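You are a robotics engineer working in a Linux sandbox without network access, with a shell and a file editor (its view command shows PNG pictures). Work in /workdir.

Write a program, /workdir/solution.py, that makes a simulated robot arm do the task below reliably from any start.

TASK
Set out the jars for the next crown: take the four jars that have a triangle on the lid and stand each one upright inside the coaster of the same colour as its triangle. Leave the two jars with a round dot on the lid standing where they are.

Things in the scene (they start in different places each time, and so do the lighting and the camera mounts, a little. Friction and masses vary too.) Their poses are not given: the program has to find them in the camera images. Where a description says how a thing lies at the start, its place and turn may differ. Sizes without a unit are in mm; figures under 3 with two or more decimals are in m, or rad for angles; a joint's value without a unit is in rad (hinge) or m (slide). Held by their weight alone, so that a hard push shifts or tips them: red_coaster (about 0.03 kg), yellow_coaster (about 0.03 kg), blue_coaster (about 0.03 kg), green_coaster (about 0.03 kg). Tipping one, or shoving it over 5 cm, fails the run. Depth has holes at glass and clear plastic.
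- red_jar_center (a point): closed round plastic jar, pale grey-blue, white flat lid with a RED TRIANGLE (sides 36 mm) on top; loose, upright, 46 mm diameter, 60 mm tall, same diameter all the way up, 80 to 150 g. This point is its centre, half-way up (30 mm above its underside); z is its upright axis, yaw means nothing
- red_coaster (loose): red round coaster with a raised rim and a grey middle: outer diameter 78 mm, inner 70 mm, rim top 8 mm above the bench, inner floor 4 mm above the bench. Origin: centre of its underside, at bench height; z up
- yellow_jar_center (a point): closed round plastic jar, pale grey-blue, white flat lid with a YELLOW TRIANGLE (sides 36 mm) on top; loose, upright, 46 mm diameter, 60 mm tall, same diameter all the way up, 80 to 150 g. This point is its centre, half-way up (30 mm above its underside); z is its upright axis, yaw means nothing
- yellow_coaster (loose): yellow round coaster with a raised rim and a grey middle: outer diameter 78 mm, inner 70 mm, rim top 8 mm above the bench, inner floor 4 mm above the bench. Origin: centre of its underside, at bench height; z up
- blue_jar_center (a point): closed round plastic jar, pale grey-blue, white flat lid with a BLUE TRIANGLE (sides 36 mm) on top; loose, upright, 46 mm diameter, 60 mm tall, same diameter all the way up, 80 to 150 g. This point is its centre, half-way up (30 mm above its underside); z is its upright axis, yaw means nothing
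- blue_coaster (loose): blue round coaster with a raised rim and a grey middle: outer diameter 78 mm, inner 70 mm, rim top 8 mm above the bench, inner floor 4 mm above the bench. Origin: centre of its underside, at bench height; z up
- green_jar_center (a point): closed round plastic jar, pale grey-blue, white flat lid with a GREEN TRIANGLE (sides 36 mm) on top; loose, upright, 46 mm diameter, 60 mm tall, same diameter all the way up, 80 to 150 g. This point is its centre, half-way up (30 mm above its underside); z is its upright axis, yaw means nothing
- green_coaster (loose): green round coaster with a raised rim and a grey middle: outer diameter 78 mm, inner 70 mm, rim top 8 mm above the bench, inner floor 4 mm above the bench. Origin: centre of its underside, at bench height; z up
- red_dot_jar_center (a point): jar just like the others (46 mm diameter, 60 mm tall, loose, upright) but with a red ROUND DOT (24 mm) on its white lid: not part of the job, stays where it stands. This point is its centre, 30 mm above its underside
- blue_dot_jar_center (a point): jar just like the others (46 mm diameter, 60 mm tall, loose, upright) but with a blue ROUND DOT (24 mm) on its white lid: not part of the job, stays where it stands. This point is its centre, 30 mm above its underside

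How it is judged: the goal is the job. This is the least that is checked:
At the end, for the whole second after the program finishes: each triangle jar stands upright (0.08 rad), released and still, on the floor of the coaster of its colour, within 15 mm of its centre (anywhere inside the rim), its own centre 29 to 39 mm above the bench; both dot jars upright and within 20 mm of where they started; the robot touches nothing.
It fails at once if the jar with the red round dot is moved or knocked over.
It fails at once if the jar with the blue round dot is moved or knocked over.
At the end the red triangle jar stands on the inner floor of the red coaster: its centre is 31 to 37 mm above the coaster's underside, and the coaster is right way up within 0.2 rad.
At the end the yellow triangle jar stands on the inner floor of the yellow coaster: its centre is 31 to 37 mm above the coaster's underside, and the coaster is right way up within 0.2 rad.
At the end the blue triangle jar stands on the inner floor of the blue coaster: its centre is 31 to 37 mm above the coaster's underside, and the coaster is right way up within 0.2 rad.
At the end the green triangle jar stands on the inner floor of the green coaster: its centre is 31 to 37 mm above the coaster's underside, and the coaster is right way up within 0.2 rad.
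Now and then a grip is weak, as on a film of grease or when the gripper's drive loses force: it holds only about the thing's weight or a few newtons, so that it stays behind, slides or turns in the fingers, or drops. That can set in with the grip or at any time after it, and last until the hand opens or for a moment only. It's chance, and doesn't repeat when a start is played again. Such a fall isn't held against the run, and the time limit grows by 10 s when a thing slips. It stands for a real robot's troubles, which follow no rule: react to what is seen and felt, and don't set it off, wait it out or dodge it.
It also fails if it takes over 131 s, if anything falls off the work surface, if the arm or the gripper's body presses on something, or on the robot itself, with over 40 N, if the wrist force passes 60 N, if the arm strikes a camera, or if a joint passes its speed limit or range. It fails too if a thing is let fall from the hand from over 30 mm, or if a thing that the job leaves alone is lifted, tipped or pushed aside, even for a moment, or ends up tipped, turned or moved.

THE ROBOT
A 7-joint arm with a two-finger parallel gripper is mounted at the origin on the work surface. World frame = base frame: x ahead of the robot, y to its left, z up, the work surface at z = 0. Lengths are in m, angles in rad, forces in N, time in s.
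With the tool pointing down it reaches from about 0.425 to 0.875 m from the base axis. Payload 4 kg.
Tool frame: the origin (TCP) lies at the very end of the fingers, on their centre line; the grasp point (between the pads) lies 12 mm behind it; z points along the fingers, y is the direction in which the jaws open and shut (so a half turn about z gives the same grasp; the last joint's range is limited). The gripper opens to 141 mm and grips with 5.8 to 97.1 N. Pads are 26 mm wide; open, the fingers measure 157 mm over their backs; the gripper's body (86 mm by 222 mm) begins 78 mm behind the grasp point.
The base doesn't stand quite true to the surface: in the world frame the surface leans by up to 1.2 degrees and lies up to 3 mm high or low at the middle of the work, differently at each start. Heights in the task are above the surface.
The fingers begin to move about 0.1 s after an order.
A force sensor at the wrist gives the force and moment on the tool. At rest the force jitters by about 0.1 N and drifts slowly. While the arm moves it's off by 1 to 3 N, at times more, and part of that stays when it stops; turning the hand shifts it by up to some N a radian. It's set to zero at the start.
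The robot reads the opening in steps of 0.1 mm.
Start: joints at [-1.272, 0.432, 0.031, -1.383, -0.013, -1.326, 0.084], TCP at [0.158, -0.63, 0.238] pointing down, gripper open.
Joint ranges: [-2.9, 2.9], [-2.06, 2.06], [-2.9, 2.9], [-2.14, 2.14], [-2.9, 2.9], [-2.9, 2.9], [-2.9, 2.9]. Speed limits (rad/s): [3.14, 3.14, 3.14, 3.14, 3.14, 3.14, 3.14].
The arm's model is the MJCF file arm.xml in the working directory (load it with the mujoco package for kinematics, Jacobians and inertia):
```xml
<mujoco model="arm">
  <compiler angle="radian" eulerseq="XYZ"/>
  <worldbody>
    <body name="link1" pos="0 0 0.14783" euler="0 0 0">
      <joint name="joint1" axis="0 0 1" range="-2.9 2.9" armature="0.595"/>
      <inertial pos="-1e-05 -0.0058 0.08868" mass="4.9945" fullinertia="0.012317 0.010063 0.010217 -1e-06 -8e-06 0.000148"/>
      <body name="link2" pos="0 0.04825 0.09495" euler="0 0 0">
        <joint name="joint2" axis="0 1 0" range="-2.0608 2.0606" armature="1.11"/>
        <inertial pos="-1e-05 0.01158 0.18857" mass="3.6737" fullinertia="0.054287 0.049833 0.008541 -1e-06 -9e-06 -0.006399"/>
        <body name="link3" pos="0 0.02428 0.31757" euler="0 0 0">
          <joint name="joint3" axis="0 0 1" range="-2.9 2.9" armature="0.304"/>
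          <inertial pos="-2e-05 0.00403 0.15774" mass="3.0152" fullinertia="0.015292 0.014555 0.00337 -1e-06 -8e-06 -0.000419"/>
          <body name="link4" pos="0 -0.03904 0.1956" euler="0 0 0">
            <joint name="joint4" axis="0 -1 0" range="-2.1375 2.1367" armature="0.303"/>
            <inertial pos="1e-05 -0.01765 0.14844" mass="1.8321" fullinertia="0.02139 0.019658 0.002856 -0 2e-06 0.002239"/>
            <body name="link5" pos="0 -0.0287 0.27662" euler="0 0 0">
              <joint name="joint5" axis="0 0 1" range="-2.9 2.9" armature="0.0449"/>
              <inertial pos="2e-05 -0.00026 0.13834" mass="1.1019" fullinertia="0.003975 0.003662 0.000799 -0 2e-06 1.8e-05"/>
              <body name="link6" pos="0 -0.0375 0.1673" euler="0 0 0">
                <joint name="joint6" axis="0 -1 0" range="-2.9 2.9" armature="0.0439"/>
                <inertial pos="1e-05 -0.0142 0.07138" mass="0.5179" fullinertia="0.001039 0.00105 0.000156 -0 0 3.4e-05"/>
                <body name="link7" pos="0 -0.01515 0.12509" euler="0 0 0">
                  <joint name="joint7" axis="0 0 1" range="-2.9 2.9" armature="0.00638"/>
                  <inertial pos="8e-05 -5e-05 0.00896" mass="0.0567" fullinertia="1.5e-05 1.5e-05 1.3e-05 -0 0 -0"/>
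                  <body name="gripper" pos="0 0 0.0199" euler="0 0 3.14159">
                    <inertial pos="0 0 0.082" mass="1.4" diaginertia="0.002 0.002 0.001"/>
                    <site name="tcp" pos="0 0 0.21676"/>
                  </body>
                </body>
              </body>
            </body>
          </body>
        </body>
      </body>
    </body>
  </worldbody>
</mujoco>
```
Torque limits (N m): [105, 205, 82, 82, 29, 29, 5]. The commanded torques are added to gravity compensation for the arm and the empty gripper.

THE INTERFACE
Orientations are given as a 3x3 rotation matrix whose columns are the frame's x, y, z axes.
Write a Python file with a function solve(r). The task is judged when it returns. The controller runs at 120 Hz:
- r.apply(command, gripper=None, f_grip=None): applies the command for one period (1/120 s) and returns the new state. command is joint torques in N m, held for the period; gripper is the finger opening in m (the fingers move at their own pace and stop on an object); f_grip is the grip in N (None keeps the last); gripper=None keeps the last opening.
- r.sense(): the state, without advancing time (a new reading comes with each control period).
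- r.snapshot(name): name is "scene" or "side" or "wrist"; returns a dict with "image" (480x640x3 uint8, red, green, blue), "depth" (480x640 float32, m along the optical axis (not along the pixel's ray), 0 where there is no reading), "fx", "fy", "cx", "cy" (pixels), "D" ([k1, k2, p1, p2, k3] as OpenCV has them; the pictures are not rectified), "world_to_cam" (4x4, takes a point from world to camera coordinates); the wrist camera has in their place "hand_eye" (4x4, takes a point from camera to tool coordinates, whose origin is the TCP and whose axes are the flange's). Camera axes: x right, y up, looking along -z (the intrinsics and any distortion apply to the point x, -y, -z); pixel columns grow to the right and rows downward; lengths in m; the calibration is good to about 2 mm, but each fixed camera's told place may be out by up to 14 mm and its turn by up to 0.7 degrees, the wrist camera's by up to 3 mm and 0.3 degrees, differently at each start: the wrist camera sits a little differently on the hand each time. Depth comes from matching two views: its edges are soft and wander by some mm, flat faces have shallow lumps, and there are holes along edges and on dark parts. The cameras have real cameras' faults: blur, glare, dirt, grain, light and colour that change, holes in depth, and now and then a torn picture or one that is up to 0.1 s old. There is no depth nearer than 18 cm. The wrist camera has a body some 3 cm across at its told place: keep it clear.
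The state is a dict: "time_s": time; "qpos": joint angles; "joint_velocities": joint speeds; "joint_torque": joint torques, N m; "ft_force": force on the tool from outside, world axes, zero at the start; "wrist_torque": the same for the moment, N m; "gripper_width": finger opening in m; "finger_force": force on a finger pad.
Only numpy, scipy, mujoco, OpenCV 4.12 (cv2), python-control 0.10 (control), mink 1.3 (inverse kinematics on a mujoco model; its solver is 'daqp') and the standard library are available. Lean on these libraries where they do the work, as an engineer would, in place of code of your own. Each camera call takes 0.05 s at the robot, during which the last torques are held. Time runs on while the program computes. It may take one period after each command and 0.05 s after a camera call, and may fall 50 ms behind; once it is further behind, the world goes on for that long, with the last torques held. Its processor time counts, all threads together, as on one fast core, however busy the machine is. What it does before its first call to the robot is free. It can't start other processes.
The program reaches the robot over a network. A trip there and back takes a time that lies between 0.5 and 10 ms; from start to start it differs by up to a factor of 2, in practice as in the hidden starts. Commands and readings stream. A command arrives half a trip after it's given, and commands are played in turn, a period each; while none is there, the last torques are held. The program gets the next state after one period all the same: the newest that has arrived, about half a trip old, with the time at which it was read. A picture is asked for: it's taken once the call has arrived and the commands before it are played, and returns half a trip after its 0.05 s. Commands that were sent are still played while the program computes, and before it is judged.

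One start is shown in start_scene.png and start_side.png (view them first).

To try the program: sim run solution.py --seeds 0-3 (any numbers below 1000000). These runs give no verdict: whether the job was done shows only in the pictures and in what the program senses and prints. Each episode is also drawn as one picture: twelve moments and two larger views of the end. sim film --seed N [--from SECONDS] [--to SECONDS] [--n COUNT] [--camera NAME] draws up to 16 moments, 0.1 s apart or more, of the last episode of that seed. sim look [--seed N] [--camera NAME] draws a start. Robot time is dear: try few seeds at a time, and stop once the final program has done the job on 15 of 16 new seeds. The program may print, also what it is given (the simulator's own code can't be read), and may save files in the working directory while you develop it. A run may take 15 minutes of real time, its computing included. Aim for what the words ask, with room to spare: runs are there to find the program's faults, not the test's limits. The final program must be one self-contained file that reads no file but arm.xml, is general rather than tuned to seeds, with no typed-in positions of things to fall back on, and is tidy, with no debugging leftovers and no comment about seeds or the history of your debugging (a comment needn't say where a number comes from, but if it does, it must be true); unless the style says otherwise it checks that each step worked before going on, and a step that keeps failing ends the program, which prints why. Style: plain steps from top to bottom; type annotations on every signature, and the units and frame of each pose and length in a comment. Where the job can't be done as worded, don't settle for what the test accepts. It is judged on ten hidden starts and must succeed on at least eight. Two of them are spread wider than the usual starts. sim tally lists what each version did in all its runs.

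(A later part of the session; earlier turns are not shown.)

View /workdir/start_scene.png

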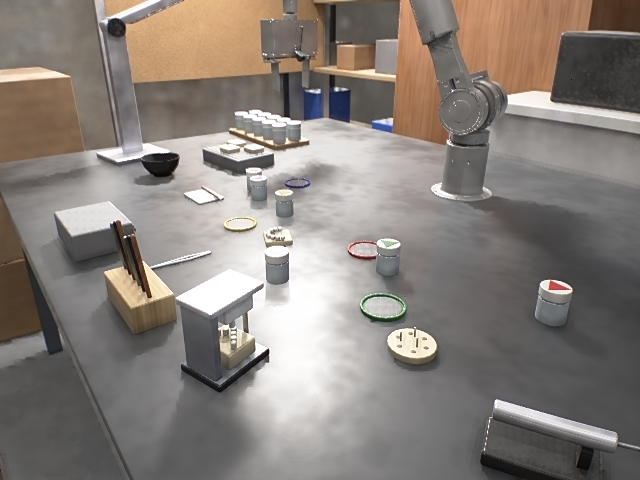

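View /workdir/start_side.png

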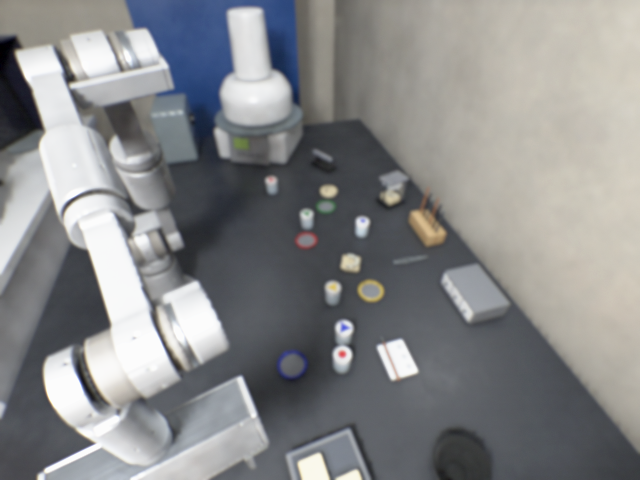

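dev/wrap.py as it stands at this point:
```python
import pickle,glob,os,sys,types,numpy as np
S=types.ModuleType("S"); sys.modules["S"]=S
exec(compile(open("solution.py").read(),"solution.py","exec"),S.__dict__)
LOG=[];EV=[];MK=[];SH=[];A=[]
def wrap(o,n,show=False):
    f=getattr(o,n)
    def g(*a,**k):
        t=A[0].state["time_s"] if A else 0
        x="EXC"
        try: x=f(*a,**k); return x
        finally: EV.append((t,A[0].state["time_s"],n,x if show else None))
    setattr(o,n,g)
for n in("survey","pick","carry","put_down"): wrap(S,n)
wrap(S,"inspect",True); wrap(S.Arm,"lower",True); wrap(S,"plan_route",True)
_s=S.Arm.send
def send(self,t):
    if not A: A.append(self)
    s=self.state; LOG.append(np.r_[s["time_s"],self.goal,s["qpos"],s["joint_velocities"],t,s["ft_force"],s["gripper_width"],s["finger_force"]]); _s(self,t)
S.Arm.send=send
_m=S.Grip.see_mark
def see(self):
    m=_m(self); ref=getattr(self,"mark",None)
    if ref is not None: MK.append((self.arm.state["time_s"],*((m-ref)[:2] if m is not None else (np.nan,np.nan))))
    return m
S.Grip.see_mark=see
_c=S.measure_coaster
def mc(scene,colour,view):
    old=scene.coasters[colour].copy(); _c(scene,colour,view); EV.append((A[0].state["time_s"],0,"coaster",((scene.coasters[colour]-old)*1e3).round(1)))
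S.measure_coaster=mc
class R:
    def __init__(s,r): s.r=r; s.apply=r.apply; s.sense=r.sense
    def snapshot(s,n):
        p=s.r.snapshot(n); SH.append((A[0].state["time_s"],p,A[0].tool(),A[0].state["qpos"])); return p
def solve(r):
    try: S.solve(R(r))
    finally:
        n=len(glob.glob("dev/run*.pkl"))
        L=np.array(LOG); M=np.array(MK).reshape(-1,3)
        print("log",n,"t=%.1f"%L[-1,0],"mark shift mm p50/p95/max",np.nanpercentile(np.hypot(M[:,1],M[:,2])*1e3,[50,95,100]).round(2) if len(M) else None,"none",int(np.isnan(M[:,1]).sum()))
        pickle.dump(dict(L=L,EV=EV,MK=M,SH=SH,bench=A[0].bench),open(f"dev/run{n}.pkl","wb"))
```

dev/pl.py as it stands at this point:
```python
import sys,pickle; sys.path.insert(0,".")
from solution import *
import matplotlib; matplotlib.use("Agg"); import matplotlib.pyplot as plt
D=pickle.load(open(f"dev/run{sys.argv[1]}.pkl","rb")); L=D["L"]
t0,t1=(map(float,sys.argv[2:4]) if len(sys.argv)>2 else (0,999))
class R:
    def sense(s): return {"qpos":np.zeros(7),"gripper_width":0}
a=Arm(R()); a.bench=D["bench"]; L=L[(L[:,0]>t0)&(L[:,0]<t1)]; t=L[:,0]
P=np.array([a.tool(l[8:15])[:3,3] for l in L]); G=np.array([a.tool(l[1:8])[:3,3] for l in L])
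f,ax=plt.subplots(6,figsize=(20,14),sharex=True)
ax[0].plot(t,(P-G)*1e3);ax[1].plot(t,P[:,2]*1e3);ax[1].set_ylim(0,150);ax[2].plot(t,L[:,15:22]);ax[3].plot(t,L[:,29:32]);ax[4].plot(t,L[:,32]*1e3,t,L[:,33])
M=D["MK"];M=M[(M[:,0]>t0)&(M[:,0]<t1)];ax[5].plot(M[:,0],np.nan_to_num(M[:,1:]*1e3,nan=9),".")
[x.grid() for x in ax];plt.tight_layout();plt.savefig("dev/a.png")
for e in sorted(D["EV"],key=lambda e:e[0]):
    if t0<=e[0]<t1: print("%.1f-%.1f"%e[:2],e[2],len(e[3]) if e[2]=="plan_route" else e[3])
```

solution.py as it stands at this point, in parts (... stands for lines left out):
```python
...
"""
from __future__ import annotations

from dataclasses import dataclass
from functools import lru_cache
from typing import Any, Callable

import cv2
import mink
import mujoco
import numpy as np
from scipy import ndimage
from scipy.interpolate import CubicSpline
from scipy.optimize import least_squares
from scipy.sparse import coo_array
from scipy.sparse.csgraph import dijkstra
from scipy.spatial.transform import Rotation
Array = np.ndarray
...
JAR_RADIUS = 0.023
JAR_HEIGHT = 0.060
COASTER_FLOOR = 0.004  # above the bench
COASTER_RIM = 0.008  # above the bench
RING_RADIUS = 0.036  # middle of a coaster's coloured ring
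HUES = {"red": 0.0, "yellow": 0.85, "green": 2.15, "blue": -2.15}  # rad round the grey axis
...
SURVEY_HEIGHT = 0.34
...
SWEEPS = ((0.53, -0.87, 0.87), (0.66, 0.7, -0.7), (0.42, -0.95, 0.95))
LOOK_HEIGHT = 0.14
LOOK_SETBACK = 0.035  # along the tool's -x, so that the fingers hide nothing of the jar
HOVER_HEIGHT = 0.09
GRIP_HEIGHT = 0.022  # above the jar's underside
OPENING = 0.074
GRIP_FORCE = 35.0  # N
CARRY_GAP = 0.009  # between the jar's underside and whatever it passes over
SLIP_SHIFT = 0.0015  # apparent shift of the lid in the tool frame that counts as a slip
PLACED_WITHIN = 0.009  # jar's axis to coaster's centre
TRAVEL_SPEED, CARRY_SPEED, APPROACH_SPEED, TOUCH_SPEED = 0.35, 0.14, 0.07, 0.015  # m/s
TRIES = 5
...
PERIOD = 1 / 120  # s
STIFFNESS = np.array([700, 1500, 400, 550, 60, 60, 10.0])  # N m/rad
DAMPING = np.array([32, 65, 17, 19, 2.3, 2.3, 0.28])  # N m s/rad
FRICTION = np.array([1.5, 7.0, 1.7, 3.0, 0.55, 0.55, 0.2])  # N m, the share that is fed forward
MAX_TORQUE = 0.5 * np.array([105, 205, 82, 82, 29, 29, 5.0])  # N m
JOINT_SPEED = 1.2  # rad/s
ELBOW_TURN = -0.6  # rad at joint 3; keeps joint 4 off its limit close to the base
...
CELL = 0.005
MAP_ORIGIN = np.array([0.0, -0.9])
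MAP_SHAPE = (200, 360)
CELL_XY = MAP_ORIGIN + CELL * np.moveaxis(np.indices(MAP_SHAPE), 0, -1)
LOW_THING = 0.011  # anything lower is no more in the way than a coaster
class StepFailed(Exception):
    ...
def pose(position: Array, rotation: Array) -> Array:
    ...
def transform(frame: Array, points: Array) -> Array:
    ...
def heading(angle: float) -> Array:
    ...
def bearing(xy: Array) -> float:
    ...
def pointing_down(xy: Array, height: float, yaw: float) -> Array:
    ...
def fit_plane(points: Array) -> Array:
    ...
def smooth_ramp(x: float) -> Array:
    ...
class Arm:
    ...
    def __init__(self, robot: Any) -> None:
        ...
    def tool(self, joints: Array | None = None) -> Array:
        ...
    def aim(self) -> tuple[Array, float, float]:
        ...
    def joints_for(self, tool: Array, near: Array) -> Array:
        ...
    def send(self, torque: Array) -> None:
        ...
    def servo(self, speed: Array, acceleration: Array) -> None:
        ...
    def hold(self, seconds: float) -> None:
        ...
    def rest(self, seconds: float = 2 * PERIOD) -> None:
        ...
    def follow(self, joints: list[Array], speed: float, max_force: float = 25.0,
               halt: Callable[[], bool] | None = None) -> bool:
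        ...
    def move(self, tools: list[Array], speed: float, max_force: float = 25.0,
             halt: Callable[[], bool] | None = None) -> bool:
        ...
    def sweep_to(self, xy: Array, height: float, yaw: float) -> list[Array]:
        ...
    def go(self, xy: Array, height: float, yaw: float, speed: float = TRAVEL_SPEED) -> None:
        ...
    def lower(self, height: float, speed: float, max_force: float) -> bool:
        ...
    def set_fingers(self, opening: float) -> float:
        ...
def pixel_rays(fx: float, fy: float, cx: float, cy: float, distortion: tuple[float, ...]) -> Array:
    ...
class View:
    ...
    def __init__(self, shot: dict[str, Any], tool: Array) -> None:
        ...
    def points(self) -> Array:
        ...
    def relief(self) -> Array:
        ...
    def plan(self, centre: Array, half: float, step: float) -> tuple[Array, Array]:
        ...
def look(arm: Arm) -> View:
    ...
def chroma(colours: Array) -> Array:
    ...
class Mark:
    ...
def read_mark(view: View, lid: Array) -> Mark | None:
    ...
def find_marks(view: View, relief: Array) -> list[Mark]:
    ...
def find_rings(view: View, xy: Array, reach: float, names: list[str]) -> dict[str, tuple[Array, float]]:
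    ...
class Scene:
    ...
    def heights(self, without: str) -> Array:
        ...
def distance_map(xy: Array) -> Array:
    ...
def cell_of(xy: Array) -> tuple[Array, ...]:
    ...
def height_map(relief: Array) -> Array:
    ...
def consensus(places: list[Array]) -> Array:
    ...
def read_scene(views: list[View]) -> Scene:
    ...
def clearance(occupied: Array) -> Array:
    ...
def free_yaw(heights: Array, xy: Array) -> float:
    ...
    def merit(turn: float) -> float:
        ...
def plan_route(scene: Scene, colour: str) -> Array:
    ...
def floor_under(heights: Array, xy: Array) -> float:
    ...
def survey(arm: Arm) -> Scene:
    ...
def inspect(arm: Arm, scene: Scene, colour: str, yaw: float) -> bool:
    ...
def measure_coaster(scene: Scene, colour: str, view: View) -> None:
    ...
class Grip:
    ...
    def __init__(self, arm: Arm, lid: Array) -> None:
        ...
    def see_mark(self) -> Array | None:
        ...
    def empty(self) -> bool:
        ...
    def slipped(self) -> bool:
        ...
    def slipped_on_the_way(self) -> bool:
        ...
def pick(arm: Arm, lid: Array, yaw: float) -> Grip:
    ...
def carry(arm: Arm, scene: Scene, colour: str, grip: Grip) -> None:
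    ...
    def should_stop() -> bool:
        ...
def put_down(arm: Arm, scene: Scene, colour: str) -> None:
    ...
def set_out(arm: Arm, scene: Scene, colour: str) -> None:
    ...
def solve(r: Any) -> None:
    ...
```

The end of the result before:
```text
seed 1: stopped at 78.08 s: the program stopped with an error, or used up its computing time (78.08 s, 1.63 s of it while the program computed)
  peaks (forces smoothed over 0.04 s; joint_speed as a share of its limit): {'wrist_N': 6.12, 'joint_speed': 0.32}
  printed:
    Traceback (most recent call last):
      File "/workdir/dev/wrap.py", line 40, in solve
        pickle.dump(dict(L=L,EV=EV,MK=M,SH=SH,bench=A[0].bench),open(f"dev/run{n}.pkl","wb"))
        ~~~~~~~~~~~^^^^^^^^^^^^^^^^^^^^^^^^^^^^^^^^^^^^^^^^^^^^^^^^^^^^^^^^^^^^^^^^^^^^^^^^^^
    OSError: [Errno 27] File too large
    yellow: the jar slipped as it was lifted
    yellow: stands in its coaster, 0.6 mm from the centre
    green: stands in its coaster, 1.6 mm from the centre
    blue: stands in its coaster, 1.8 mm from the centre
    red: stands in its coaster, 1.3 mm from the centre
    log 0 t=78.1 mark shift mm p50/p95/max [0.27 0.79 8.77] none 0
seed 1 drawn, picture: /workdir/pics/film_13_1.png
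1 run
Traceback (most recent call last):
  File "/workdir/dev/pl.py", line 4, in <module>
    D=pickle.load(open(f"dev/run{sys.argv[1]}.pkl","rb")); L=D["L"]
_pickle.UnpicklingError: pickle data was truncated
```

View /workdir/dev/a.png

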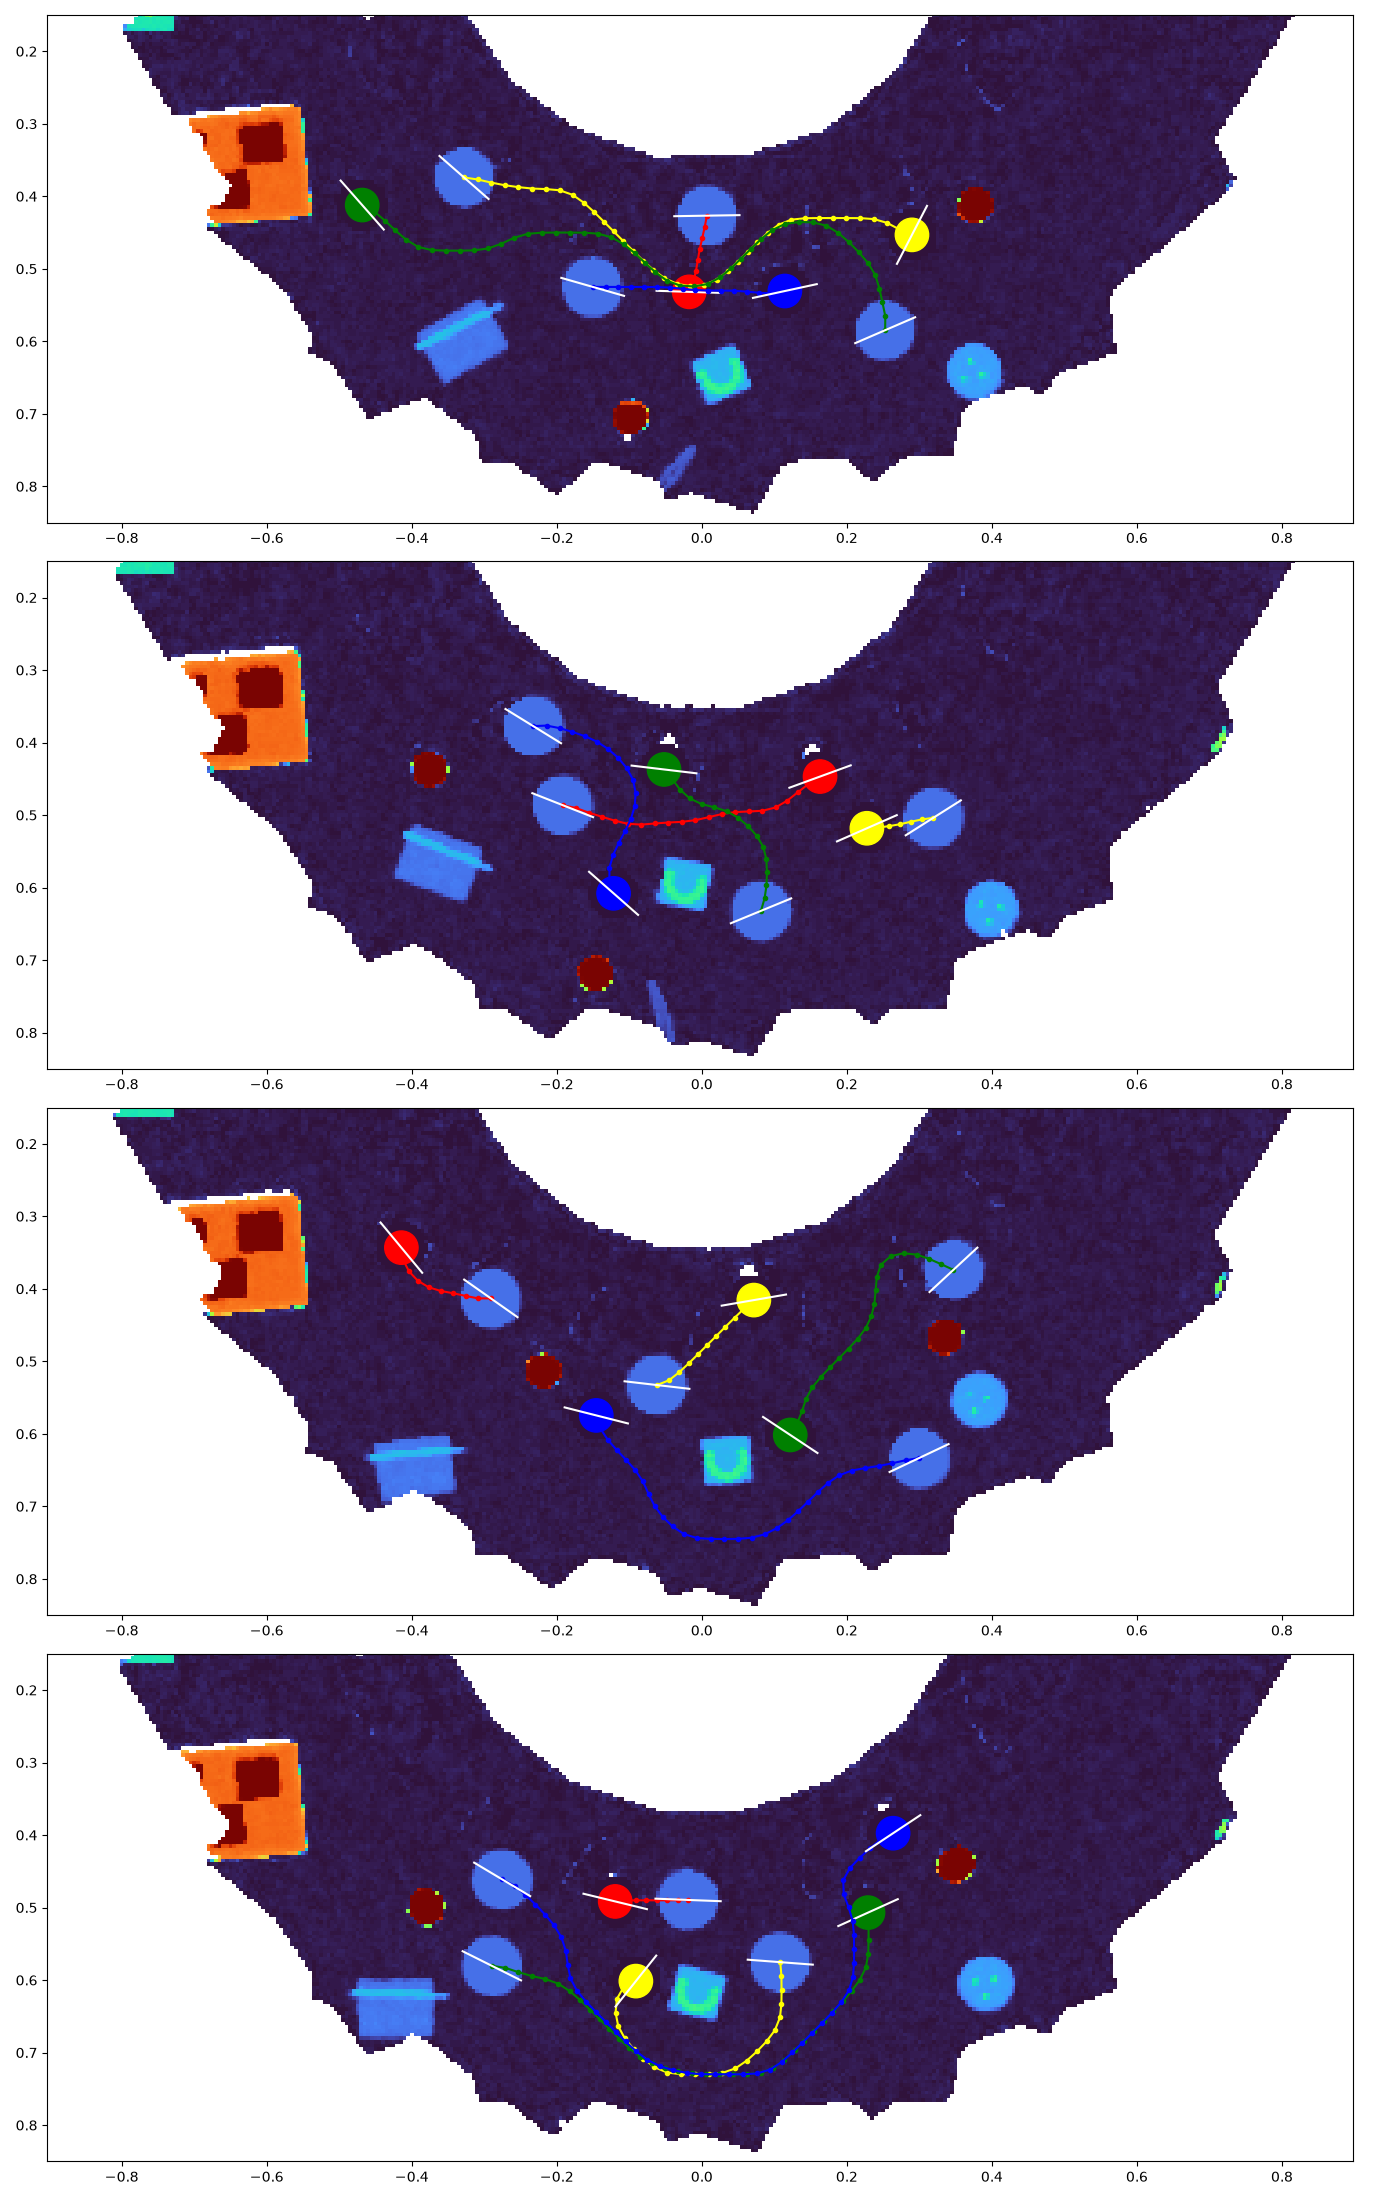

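```bash
cd /workdir && ls -la dev/run0.pkl; rm dev/run0.pkl; python - <<'E'
s=open("dev/wrap.py").read()
s=s.replace("        pickle.dump(dict(","""        import cv2
        for i,(t,p,T,q) in enumerate(SH):
            p["image"]=cv2.imencode(".jpg",p["image"][:,:,::-1],[1,95,cv2.IMWRITE_JPEG_SAMPLING_FACTOR,cv2.IMWRITE_JPEG_SAMPLING_FACTOR_444])[1]; p["depth"]=cv2.imencode(".png",(p["depth"]*1e4).astype(np.uint16))[1] if T[2,3]>.1 else None
        pickle.dump(dict(""")
open("dev/wrap.py","w").write(s)
E
sim run dev/wrap.py --seeds 2-3; python dev/pl.py 0 | head -40
```

View /workdir/dev/a.png

View /workdir/pics/film_13_1.png

```text
-rw-r--r-- 1 agent agent 67108864 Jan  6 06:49 dev/run0.pkl
seed 2: ran (86.08 s, 1.74 s of it while the program computed)
  peaks (forces smoothed over 0.04 s; joint_speed as a share of its limit): {'wrist_N': 6.88, 'joint_speed': 0.44}
  printed:
    yellow: stands in its coaster, 1.2 mm from the centre
    blue: stands in its coaster, 2.0 mm from the centre
    green: the jar slipped on the way
    green: the jar slipped as it was lifted
    green: stands in its coaster, 1.3 mm from the centre
    red: the jar slipped on the way
    red: stands in its coaster, 2.5 mm from the centre
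    log 1 t=84.5 mark shift mm p50/p95/max [0.36 3.32 8.33] none 0
seed 3: ran (65.37 s, 1.62 s of it while the program computed)
  peaks (forces smoothed over 0.04 s; joint_speed as a share of its limit): {'wrist_N': 6.02, 'joint_speed': 0.38}
  printed:
    yellow: stands in its coaster, 1.1 mm from the centre
    red: stands in its coaster, 1.9 mm from the centre
    green: stands in its coaster, 0.9 mm from the centre
    blue: stands in its coaster, 1.8 mm from the centre
    log 0 t=63.8 mark shift mm p50/p95/max [0.27 0.76 0.95] none 0
seed 2 drawn, picture: /workdir/pics/film_15_2.png
seed 3 drawn, picture: /workdir/pics/film_15_3.png
2 run
0.0-11.3 survey None
11.3-14.8 inspect False
14.8-17.6 pick None
15.8-17.1 lower False
17.6-17.6 plan_route 7
17.6-20.2 carry None
19.8-0.0 coaster [ 1.1 -0.5]
20.2-21.3 lower True
20.2-22.9 put_down None
22.9-24.4 inspect True
24.4-0.0 coaster [-0.4 -0.2]
24.4-26.2 inspect False
26.2-29.0 pick None
27.2-28.4 lower False
29.0-29.0 plan_route 21
29.0-33.7 carry None
33.2-0.0 coaster [ 1.5 -0.9]
33.7-34.8 lower True
33.7-36.3 put_down None
36.3-37.8 inspect True
37.8-0.0 coaster [-1.6  0.4]
37.8-39.6 inspect False
39.6-42.3 pick None
40.5-41.8 lower False
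42.3-42.3 plan_route 16
42.3-46.3 carry None
45.9-0.0 coaster [ 0.4 -0.7]
46.3-47.5 lower True
46.3-49.0 put_down None
49.0-50.5 inspect True
50.5-0.0 coaster [-0.3  0.1]
50.5-52.4 inspect False
52.4-55.2 pick None
53.4-54.7 lower False
55.2-55.2 plan_route 19
55.2-59.5 carry None
59.0-0.0 coaster [ 0.2 -1.3]
59.5-60.6 lower True
59.5-62.1 put_down None
62.1-63.6 inspect True
```

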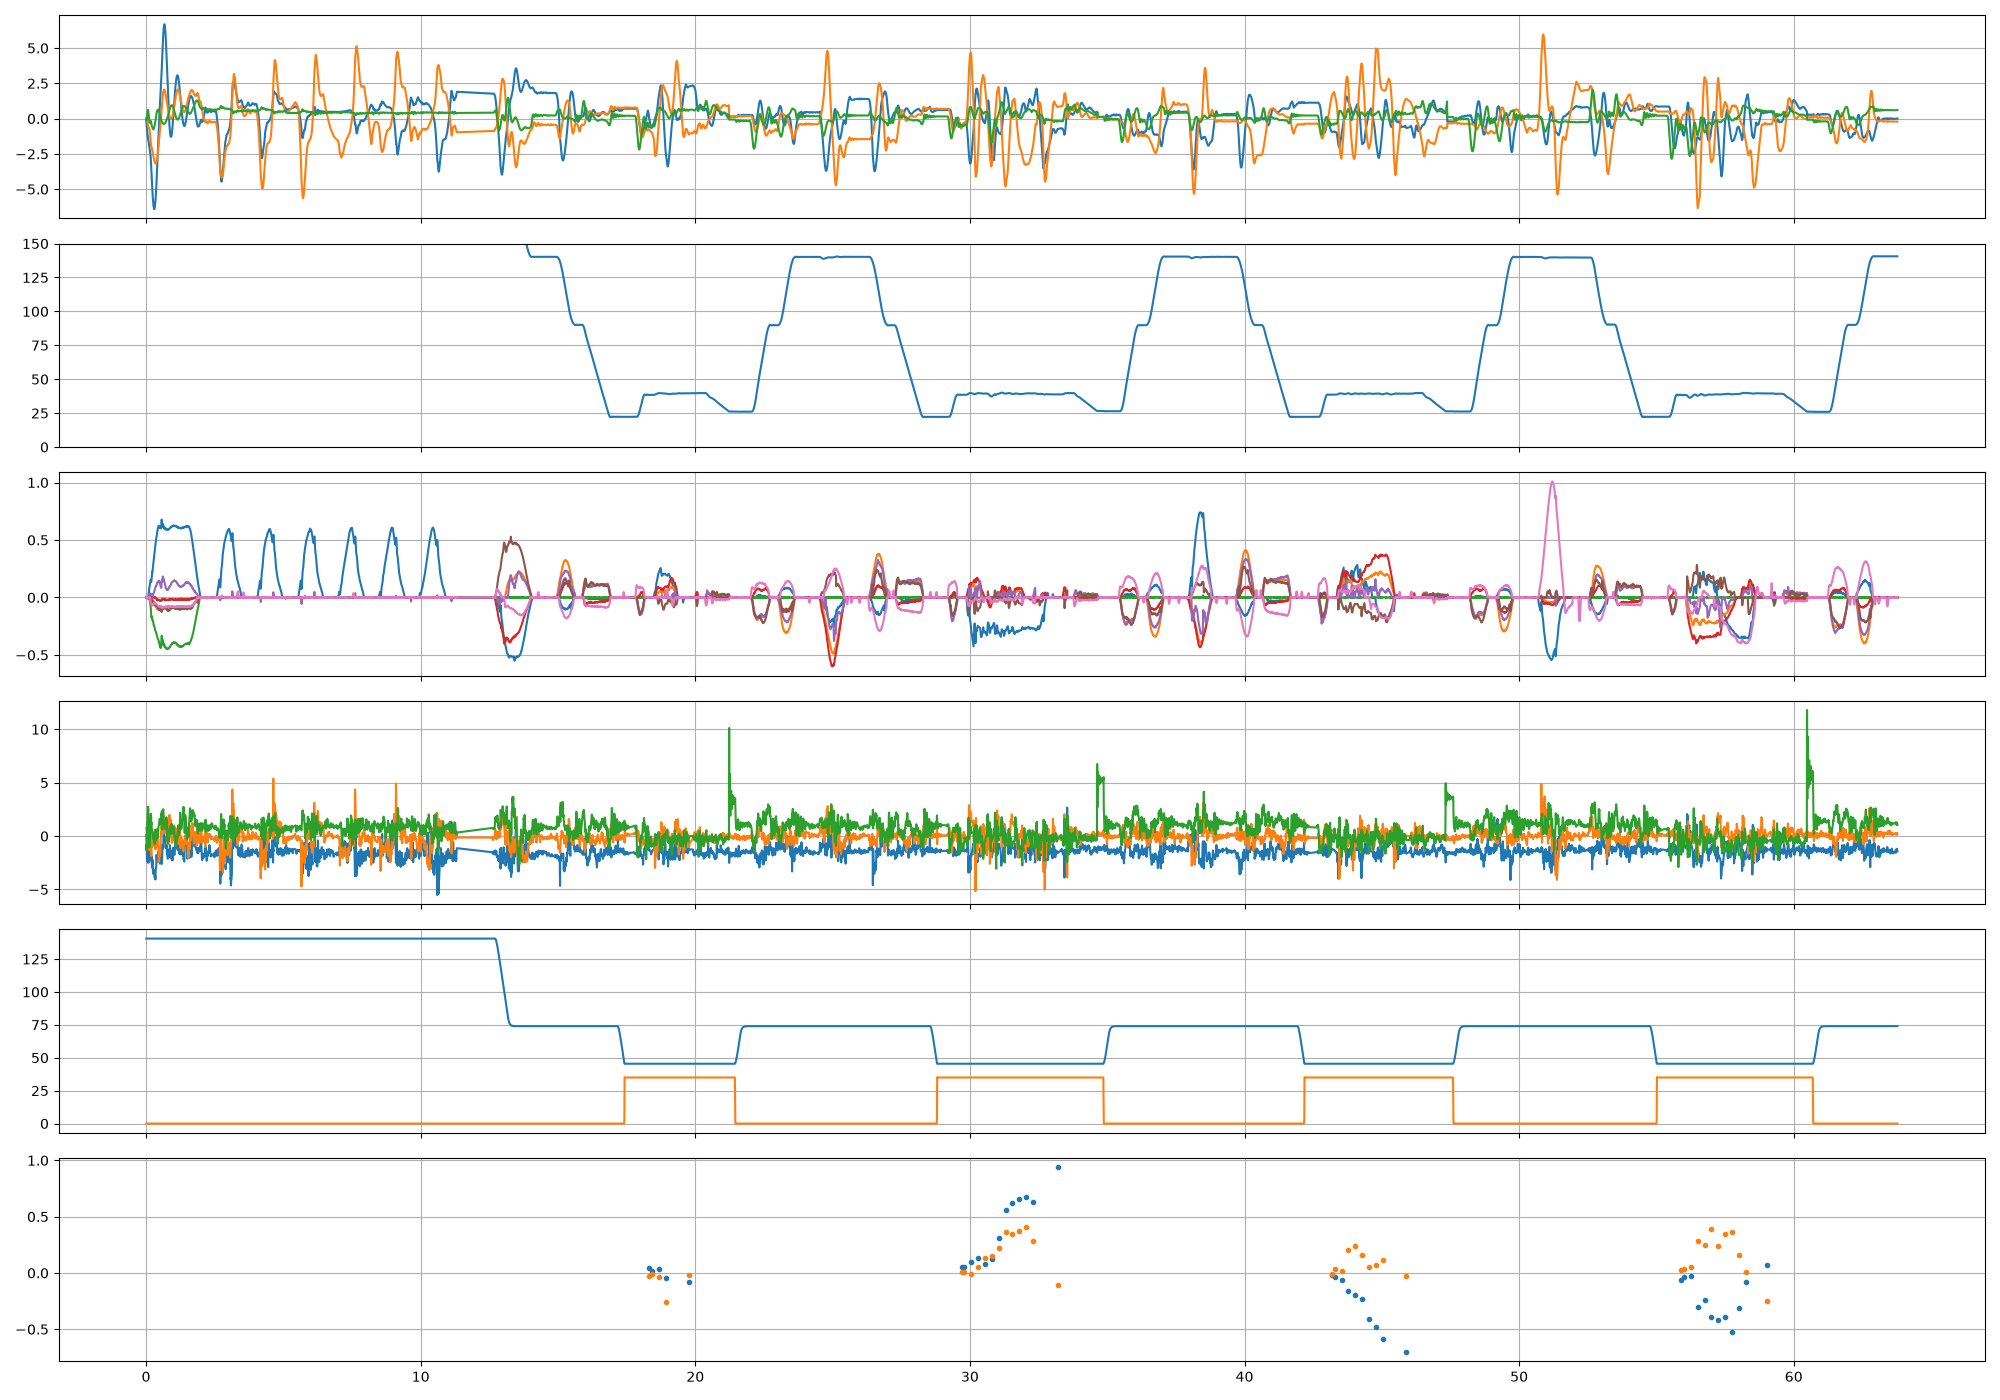

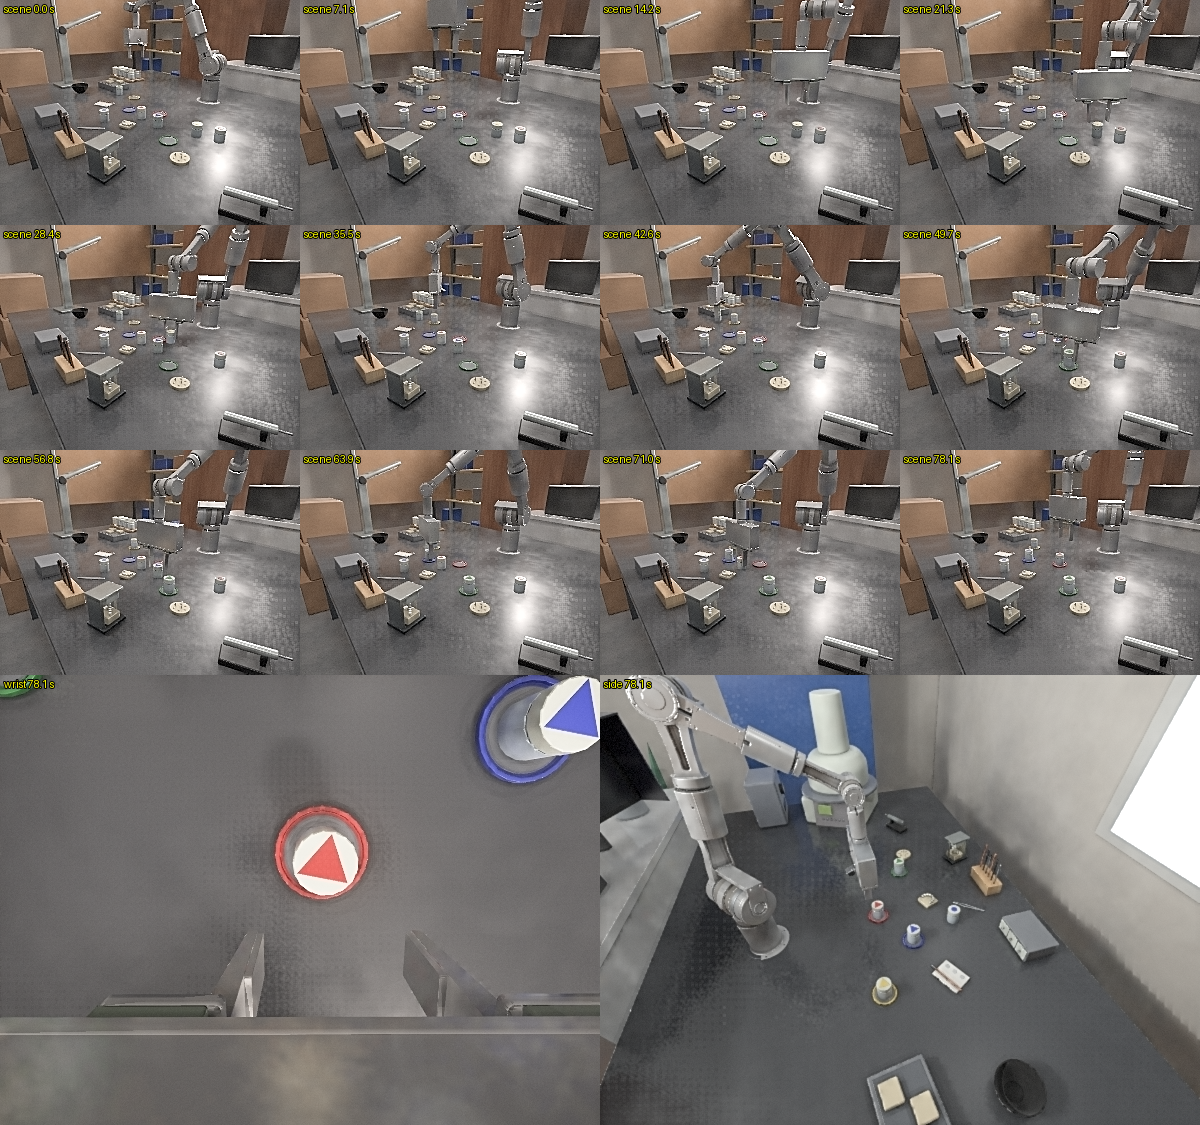

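```bash
cd /workdir && python dev/pl.py 1 35 85; cat > dev/sh.py <<'E'
import sys,pickle,cv2,numpy as np
D=pickle.load(open(f"dev/run{sys.argv[1]}.pkl","rb")); t0,t1=map(float,sys.argv[2:4]); full=len(sys.argv)>4
ims=[]
for t,p,T,q in D["SH"]:
    if t0<=t<=t1:
        im=cv2.imdecode(p["image"],1); im=cv2.resize(im,(480,360)) if full else im[190:390,240:480].copy()
        cv2.putText(im,"%.2f"%t,(3,15),0,.5,(0,255,255)); ims.append(im)
n=4 if full else 8
ims+=[ims[0]*0]*(-len(ims)%n)
cv2.imwrite("dev/b.png",np.vstack([np.hstack(ims[i:i+n]) for i in range(0,len(ims),n)]))
E
python dev/sh.py 1 43 80
```

View /workdir/dev/a.png

View /workdir/dev/b.png

```text
35.4-0.0 coaster [0.8 1.9]
35.9-37.1 lower True
35.9-38.6 put_down None
38.6-40.1 inspect True
40.1-0.0 coaster [-0.8 -1.3]
40.1-42.2 inspect False
42.2-44.9 pick None
43.1-44.4 lower False
44.9-44.9 plan_route 20
44.9-47.0 carry None
47.0-48.5 lower True
47.0-50.1 put_down None
50.1-51.8 inspect False
51.8-54.6 pick None
52.8-54.1 lower False
54.6-54.6 plan_route 16
54.6-55.3 carry None
55.3-57.1 lower False
55.3-58.7 put_down None
58.7-60.2 inspect False
60.2-63.0 pick None
61.2-62.5 lower False
63.0-63.0 plan_route 16
63.0-67.0 carry None
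66.5-0.0 coaster [-0.2  0.1]
67.0-68.0 lower True
67.0-69.6 put_down None
69.6-71.0 inspect True
71.0-0.0 coaster [ 0.4 -0.5]
71.0-74.7 inspect False
74.7-77.5 pick None
75.7-77.0 lower False
77.5-77.5 plan_route 10
77.5-80.0 carry None
80.0-81.3 lower True
80.0-82.8 put_down None
82.8-84.3 inspect True
84.3-0.0 coaster [0.6 1. ]
```

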